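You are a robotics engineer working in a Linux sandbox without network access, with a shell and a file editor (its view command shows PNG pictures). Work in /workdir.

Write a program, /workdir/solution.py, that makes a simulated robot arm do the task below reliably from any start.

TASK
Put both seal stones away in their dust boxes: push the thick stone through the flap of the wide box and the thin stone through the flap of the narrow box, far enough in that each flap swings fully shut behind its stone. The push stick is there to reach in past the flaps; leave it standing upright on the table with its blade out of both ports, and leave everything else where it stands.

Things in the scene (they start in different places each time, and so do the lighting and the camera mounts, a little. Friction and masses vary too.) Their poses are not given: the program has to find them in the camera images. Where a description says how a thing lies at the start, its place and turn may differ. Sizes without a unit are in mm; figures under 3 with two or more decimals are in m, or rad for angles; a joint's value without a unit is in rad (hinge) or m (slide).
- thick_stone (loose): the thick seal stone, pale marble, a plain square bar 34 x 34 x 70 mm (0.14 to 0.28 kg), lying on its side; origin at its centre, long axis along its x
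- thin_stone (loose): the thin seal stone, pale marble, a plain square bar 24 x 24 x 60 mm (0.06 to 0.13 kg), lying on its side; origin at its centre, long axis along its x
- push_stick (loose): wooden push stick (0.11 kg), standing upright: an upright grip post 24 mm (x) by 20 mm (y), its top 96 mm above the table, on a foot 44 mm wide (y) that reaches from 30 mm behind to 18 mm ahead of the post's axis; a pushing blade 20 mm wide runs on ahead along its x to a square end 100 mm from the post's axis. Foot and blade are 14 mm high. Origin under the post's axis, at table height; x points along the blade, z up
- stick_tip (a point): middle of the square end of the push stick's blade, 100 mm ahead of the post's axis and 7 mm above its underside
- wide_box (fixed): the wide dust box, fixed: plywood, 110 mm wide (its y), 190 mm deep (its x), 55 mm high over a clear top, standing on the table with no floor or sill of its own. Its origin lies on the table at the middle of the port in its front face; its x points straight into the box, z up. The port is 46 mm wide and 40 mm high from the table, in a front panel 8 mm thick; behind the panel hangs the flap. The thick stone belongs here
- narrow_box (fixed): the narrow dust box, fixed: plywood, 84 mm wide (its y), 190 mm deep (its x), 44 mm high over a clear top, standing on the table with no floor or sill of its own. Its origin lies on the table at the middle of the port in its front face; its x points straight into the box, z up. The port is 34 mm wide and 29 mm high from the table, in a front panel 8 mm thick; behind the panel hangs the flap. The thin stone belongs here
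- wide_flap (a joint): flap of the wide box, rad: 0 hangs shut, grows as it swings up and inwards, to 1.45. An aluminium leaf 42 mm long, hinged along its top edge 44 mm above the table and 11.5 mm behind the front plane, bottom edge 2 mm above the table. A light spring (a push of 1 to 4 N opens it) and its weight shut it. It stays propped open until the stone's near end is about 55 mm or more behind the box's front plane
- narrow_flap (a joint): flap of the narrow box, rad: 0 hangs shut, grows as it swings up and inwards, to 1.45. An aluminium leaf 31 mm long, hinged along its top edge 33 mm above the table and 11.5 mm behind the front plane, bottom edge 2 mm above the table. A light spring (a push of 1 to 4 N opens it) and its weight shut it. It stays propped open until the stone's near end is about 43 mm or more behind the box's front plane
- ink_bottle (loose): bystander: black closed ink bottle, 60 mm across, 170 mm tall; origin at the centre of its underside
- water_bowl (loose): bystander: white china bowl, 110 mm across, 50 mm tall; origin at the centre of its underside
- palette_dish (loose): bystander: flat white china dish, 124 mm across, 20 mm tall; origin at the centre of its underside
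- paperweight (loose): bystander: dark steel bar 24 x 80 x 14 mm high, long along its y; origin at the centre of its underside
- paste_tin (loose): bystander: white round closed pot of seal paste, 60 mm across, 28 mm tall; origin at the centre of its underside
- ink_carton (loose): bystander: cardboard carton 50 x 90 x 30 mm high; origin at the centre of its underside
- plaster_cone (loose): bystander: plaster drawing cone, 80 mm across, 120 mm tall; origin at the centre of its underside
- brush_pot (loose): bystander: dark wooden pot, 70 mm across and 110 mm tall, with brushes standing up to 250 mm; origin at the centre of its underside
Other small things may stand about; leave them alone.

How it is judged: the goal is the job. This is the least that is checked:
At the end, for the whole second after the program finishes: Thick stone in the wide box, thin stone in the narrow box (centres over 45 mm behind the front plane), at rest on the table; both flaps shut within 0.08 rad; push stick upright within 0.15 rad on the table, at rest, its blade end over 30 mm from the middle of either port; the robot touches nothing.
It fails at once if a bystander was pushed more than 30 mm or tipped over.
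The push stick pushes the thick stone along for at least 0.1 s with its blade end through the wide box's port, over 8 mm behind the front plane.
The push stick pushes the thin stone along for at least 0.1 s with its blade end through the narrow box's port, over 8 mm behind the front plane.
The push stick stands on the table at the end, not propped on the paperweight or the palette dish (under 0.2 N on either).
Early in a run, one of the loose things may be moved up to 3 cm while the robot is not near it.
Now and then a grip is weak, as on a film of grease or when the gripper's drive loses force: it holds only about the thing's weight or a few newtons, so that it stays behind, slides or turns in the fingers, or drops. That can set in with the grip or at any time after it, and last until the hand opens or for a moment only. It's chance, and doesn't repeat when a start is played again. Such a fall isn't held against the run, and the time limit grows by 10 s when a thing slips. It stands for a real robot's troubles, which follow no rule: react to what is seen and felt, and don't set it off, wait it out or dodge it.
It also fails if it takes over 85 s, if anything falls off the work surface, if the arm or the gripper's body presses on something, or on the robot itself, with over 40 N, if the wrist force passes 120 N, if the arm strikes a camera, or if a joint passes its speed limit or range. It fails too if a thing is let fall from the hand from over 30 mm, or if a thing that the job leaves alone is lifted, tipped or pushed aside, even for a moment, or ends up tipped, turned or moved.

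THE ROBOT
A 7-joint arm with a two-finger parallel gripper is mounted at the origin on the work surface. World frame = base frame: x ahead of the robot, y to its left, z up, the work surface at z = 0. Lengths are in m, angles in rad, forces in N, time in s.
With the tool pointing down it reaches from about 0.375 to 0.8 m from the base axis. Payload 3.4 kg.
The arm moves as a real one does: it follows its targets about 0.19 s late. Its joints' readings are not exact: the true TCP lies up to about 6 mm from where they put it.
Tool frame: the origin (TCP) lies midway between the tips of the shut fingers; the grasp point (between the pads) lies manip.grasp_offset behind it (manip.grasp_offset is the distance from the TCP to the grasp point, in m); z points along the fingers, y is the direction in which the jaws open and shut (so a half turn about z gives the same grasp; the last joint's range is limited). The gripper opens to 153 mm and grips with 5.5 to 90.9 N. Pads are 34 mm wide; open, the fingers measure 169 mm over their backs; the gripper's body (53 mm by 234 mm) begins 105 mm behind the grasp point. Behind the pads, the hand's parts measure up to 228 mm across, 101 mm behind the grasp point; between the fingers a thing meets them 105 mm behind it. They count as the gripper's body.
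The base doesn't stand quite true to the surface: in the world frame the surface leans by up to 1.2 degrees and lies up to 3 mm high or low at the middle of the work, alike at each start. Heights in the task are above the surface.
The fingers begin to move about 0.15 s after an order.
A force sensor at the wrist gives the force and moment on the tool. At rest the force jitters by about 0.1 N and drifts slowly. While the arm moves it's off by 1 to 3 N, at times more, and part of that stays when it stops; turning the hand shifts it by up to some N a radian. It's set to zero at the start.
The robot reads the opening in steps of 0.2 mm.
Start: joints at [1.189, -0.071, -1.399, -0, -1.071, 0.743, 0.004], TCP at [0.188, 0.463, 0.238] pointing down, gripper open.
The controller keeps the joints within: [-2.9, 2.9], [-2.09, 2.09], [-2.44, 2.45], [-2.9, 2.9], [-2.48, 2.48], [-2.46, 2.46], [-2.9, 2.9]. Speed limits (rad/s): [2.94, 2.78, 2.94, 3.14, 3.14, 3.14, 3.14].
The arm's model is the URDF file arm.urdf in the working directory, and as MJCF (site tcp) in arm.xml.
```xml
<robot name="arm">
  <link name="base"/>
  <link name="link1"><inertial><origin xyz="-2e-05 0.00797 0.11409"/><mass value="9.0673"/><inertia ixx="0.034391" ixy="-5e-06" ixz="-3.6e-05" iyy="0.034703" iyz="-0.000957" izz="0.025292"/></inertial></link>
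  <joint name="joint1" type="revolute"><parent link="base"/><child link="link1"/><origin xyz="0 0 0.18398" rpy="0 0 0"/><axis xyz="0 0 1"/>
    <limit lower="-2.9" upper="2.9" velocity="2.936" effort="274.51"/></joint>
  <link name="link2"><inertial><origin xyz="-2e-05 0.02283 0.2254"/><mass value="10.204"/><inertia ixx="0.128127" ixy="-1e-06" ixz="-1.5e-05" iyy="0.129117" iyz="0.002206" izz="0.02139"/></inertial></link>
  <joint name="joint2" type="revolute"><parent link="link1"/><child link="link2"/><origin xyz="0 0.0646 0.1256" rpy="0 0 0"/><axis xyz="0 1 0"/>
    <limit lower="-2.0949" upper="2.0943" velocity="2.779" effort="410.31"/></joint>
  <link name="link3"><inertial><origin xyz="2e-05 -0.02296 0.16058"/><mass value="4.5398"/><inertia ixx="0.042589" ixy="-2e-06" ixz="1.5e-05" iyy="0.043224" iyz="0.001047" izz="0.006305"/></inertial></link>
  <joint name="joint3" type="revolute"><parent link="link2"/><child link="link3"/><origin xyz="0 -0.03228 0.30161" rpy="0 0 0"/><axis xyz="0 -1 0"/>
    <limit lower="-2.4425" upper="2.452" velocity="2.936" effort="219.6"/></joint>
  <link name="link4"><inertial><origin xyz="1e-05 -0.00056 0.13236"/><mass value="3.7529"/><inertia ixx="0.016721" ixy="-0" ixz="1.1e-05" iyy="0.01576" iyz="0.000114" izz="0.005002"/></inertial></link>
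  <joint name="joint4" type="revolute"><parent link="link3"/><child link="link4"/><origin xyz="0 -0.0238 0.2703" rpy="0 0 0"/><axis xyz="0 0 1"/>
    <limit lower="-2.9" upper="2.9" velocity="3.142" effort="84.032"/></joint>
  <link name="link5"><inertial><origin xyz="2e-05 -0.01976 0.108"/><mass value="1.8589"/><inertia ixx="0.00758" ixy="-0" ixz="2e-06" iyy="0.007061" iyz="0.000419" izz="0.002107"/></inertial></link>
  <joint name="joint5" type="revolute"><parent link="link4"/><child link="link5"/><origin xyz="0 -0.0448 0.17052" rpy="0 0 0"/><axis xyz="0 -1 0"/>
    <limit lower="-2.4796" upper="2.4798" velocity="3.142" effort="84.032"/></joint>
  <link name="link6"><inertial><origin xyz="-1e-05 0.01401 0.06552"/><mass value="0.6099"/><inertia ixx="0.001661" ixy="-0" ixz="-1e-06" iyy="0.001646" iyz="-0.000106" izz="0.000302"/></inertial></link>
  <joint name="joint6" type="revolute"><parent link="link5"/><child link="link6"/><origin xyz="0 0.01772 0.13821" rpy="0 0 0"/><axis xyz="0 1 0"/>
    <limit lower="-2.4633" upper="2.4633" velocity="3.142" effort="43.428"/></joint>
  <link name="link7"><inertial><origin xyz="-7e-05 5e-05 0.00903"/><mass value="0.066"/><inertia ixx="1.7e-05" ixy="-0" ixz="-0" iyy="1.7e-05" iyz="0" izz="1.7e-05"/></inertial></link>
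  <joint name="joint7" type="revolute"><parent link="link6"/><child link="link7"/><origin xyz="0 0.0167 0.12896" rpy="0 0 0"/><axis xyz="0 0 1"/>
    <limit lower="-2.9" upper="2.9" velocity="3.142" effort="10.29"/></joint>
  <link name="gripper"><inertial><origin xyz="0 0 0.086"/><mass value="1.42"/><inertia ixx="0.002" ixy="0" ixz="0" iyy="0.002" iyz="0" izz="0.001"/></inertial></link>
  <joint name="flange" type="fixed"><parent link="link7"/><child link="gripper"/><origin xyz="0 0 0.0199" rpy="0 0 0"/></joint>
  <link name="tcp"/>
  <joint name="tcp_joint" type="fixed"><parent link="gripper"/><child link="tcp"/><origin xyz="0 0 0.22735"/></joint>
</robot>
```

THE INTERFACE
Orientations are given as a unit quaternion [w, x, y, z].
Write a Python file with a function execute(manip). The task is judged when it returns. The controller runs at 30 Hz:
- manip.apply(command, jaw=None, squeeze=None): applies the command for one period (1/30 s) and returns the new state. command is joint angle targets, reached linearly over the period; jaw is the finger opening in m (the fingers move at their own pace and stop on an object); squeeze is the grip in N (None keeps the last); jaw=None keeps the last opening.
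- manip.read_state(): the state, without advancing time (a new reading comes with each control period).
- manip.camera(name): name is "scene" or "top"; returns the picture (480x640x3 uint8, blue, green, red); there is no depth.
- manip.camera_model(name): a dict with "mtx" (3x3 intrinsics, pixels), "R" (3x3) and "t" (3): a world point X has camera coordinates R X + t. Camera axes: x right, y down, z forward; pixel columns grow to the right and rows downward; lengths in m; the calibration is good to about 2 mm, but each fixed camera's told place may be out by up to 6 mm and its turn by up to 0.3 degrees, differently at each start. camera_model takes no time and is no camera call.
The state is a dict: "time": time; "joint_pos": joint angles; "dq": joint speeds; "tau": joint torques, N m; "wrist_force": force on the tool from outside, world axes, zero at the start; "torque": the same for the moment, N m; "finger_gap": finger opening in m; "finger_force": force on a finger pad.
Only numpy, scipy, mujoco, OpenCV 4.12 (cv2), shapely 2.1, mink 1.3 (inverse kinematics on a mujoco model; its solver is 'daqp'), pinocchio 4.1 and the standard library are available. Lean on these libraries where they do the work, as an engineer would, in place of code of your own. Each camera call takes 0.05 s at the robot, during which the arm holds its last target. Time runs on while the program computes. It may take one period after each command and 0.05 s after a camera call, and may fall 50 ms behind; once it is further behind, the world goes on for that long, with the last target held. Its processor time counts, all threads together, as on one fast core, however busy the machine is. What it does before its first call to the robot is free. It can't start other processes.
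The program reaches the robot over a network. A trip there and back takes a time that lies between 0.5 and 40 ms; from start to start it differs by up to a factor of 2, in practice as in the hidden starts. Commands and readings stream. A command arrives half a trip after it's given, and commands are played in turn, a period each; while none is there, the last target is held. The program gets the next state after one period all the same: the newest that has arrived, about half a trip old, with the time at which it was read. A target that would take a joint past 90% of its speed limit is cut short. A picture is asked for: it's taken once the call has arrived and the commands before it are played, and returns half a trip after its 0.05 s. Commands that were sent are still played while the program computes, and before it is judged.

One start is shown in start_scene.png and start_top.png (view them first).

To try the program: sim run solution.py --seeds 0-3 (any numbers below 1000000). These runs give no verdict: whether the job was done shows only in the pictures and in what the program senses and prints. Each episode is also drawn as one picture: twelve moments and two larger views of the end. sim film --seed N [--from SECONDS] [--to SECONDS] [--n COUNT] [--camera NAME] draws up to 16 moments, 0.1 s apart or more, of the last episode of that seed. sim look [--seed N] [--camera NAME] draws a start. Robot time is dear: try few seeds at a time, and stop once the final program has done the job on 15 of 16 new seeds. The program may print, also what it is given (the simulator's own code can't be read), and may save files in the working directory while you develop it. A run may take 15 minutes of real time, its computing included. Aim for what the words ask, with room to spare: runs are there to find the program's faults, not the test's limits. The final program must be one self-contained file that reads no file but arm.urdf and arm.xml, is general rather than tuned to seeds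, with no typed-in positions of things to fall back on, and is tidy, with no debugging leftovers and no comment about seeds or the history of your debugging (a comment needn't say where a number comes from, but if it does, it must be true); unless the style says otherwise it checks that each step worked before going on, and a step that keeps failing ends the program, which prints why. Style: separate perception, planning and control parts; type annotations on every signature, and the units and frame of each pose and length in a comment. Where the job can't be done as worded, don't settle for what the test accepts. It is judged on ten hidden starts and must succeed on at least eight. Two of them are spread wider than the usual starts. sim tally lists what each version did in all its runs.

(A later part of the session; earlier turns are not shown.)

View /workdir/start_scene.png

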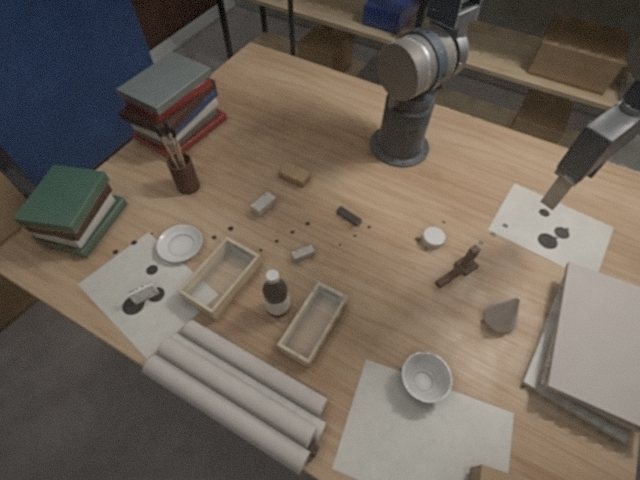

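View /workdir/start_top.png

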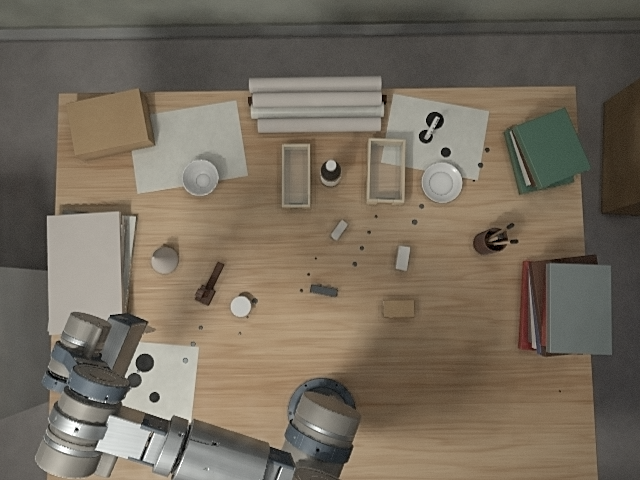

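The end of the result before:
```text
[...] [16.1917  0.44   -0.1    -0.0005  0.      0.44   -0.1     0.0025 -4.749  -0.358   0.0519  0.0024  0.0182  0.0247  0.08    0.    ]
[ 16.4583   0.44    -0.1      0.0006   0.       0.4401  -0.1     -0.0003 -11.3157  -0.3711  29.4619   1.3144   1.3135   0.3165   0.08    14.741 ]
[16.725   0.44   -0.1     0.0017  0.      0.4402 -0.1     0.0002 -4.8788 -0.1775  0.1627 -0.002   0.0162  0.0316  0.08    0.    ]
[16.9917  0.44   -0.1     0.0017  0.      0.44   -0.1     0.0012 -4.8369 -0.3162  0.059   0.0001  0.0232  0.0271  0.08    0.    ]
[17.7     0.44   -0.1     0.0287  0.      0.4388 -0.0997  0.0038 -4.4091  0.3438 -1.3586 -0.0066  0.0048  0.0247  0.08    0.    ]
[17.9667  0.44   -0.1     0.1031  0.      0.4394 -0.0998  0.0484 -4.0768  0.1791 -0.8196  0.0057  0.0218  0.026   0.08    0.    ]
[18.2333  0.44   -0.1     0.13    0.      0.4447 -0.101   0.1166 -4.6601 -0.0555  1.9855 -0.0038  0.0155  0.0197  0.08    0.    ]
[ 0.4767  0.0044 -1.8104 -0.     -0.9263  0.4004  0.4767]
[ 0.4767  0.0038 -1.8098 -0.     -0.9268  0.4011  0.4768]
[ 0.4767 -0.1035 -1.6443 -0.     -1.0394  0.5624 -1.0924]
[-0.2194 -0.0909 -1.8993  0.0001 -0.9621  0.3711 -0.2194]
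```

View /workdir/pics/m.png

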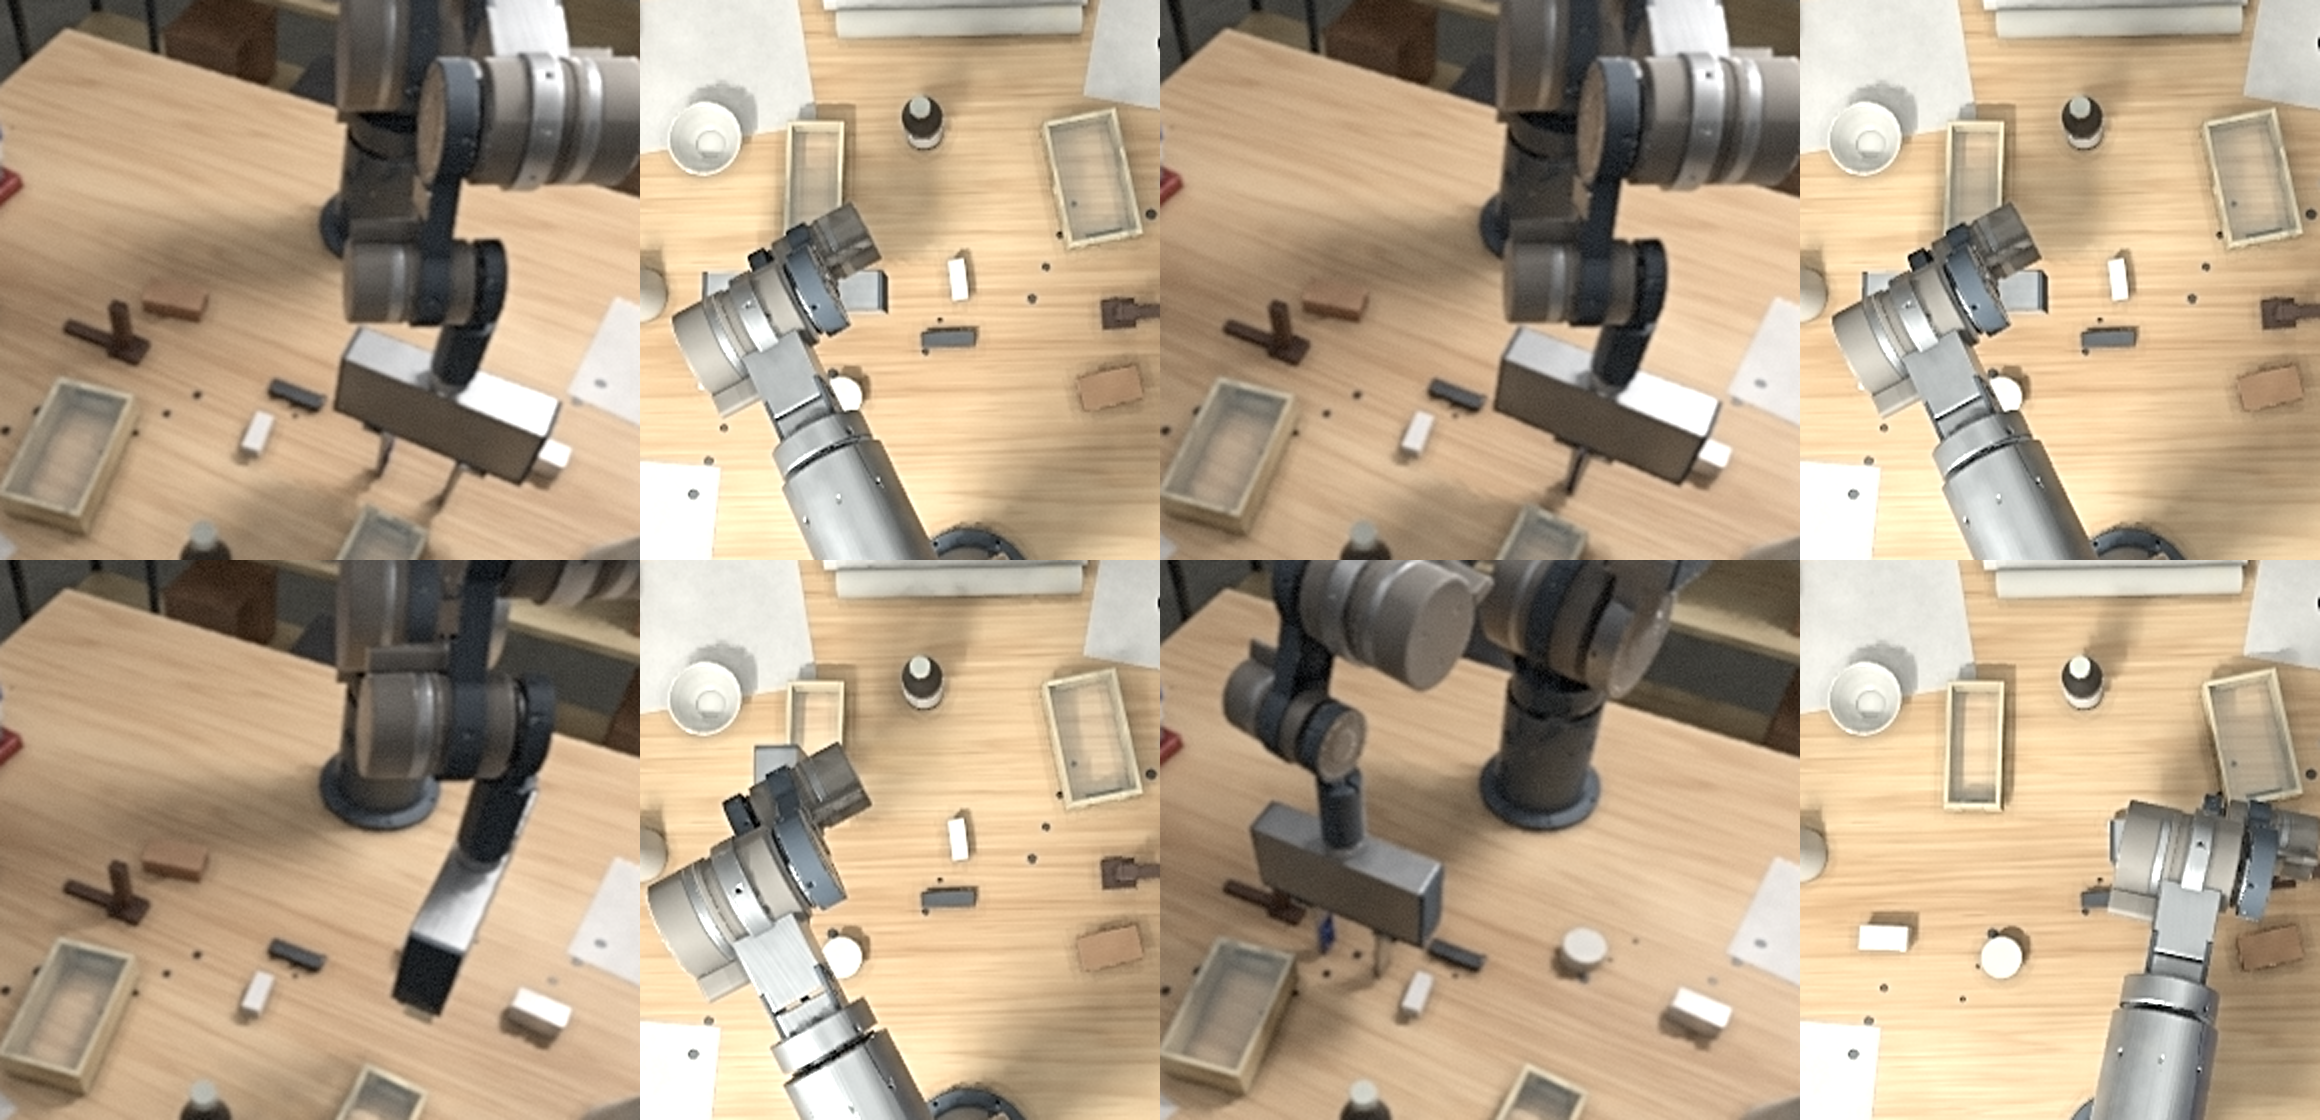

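```bash
cd /workdir; cat > dev/feat.py <<'E'
import pickle,numpy as np,cv2,sys
rows=[]
for s in map(int,sys.argv[1:]):
    d=pickle.load(open(f'data/s{s}.pkl','rb'))
    for n in('top','scene'):
        c=d['cam'][n]; X,Y=np.meshgrid(.85-np.arange(260)*.0025,.6-np.arange(480)*.0025,indexing='ij')
        P=(np.stack([X,Y,0*X],-1)@c['R'].T+c['t'])@c['mtx'].T; uv=(P[...,:2]/P[...,2:]).astype('f4')
        im=cv2.remap(np.mean(d['img'][n],0).astype('f4'),uv,None,cv2.INTER_LINEAR)
        L=np.log(im+8); u=L[...,0]-L[...,2]; v=L[...,1]-.55*L[...,2]-.45*L[...,0]; print(s,n,np.median(im,(0,1)),np.median(u),np.median(v))
        u-=np.median(u);v-=np.median(v); g=im.mean(2); l=np.log((g+8)/(cv2.medianBlur(g.astype('u1'),61)+8.))
        f=lambda a:np.dstack([a]*3)
        rows.append(np.hstack([im,f(60+u*350),f(128+v*1200),f(150+l*150)]))
cv2.imwrite('pics/m.png',np.clip(np.vstack(rows),0,255).astype('u1'))
E
python dev/feat.py 6 11 20; python - <<'E'
import pickle,numpy as np,cv2
ims=[pickle.load(open(f'data/s{s}.pkl','rb'))['img']['top'][0][70:370,90:560] for s in [0,1,2]+list(range(15,24))]
cv2.imwrite('pics/m2.png',np.vstack([np.hstack(ims[i:i+3]) for i in range(0,12,3)]))
E
```

View /workdir/pics/m.png

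View /workdir/pics/m2.png

```text
6 top [104.021484 126.49219  145.58936 ] -0.34092188 0.0043008327
6 scene [ 98.73389  117.421875 136.72876 ] -0.32857633 -0.009335756
11 top [122.00757 151.81885 176.08179] -0.37770963 0.0068879128
11 scene [102.37109 122.56348 143.73047] -0.35712862 -0.016760588
20 top [102.251465 127.366455 149.26953 ] -0.354388 0.008278847
20 scene [ 97.62671 118.68945 137.92188] -0.32741046 0.0043326616
```

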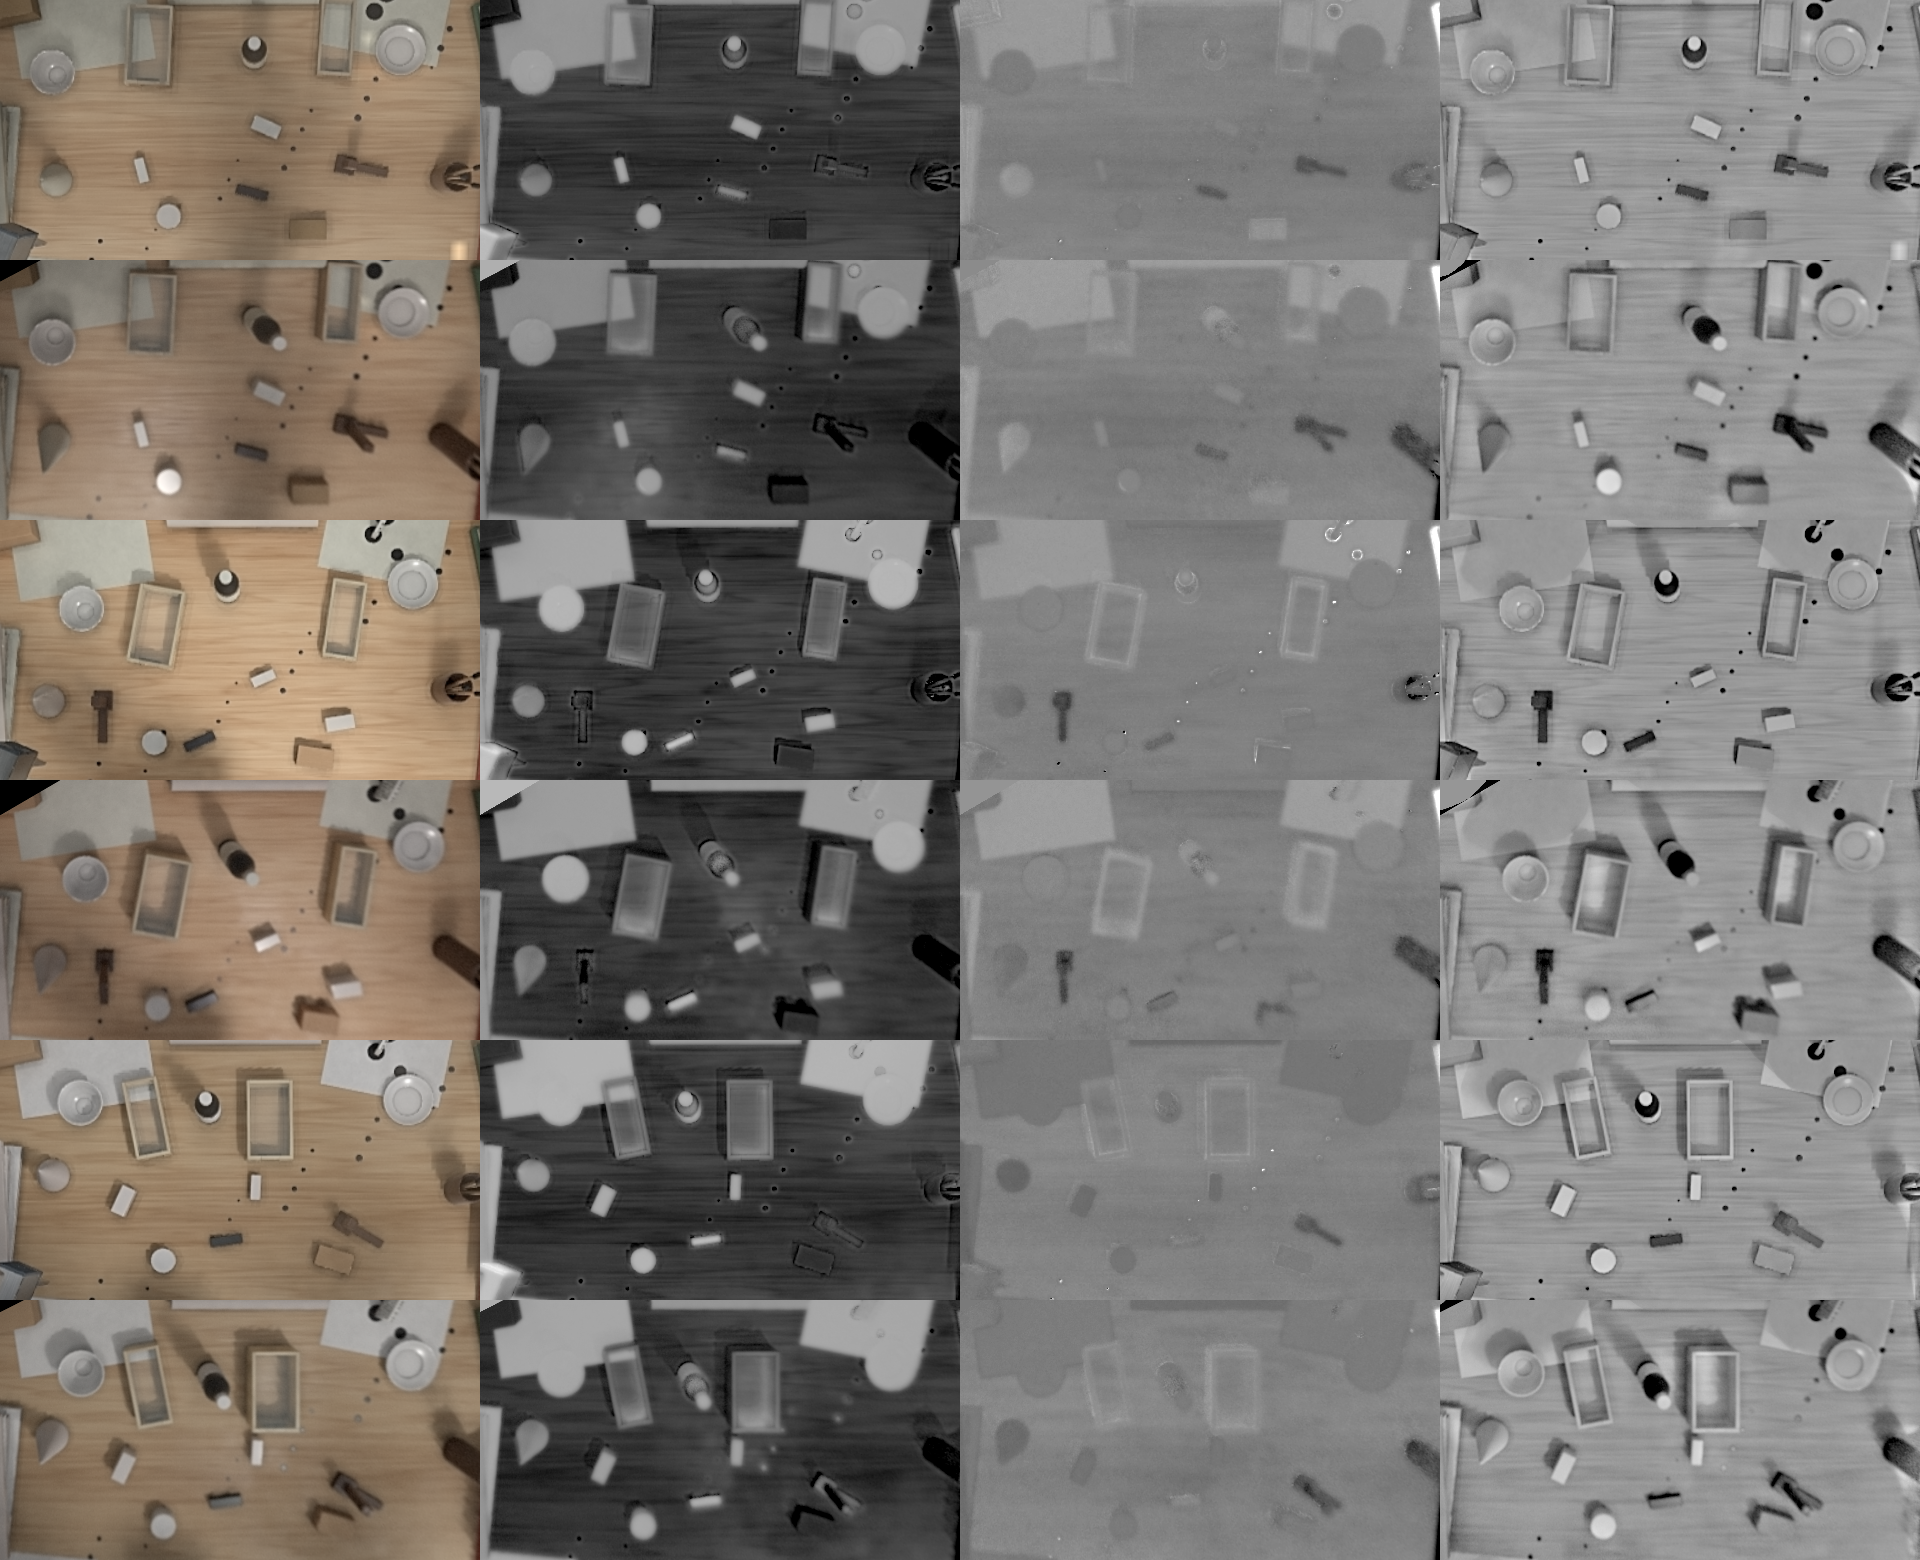

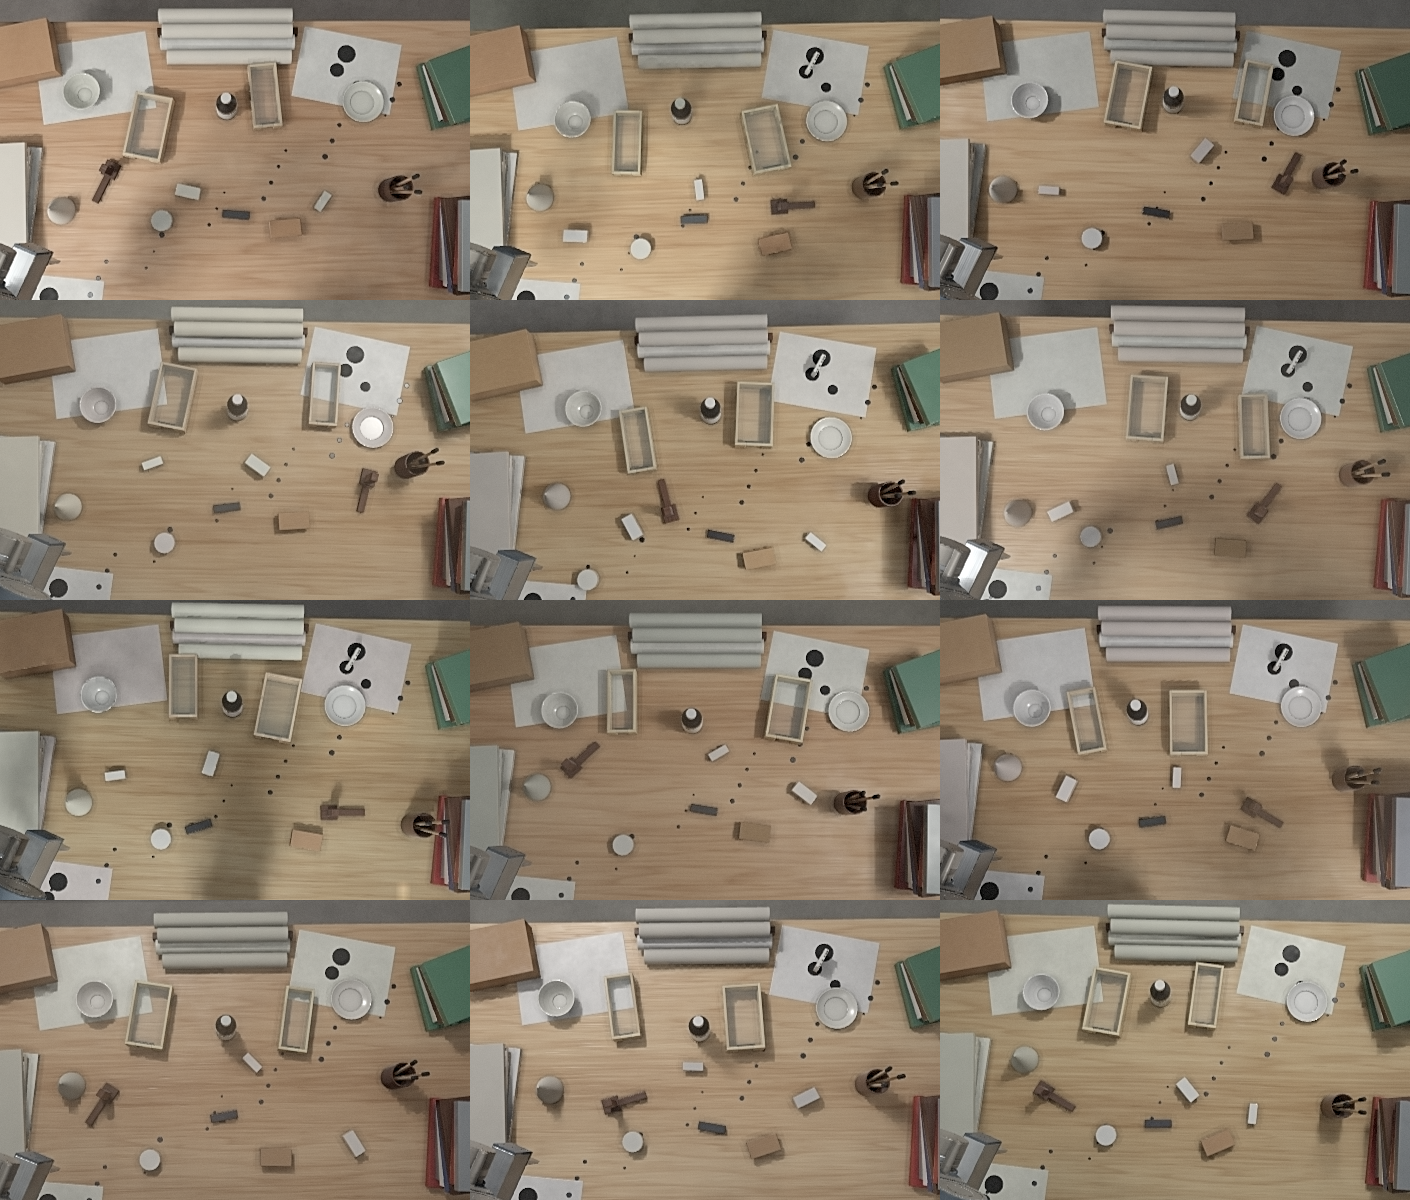

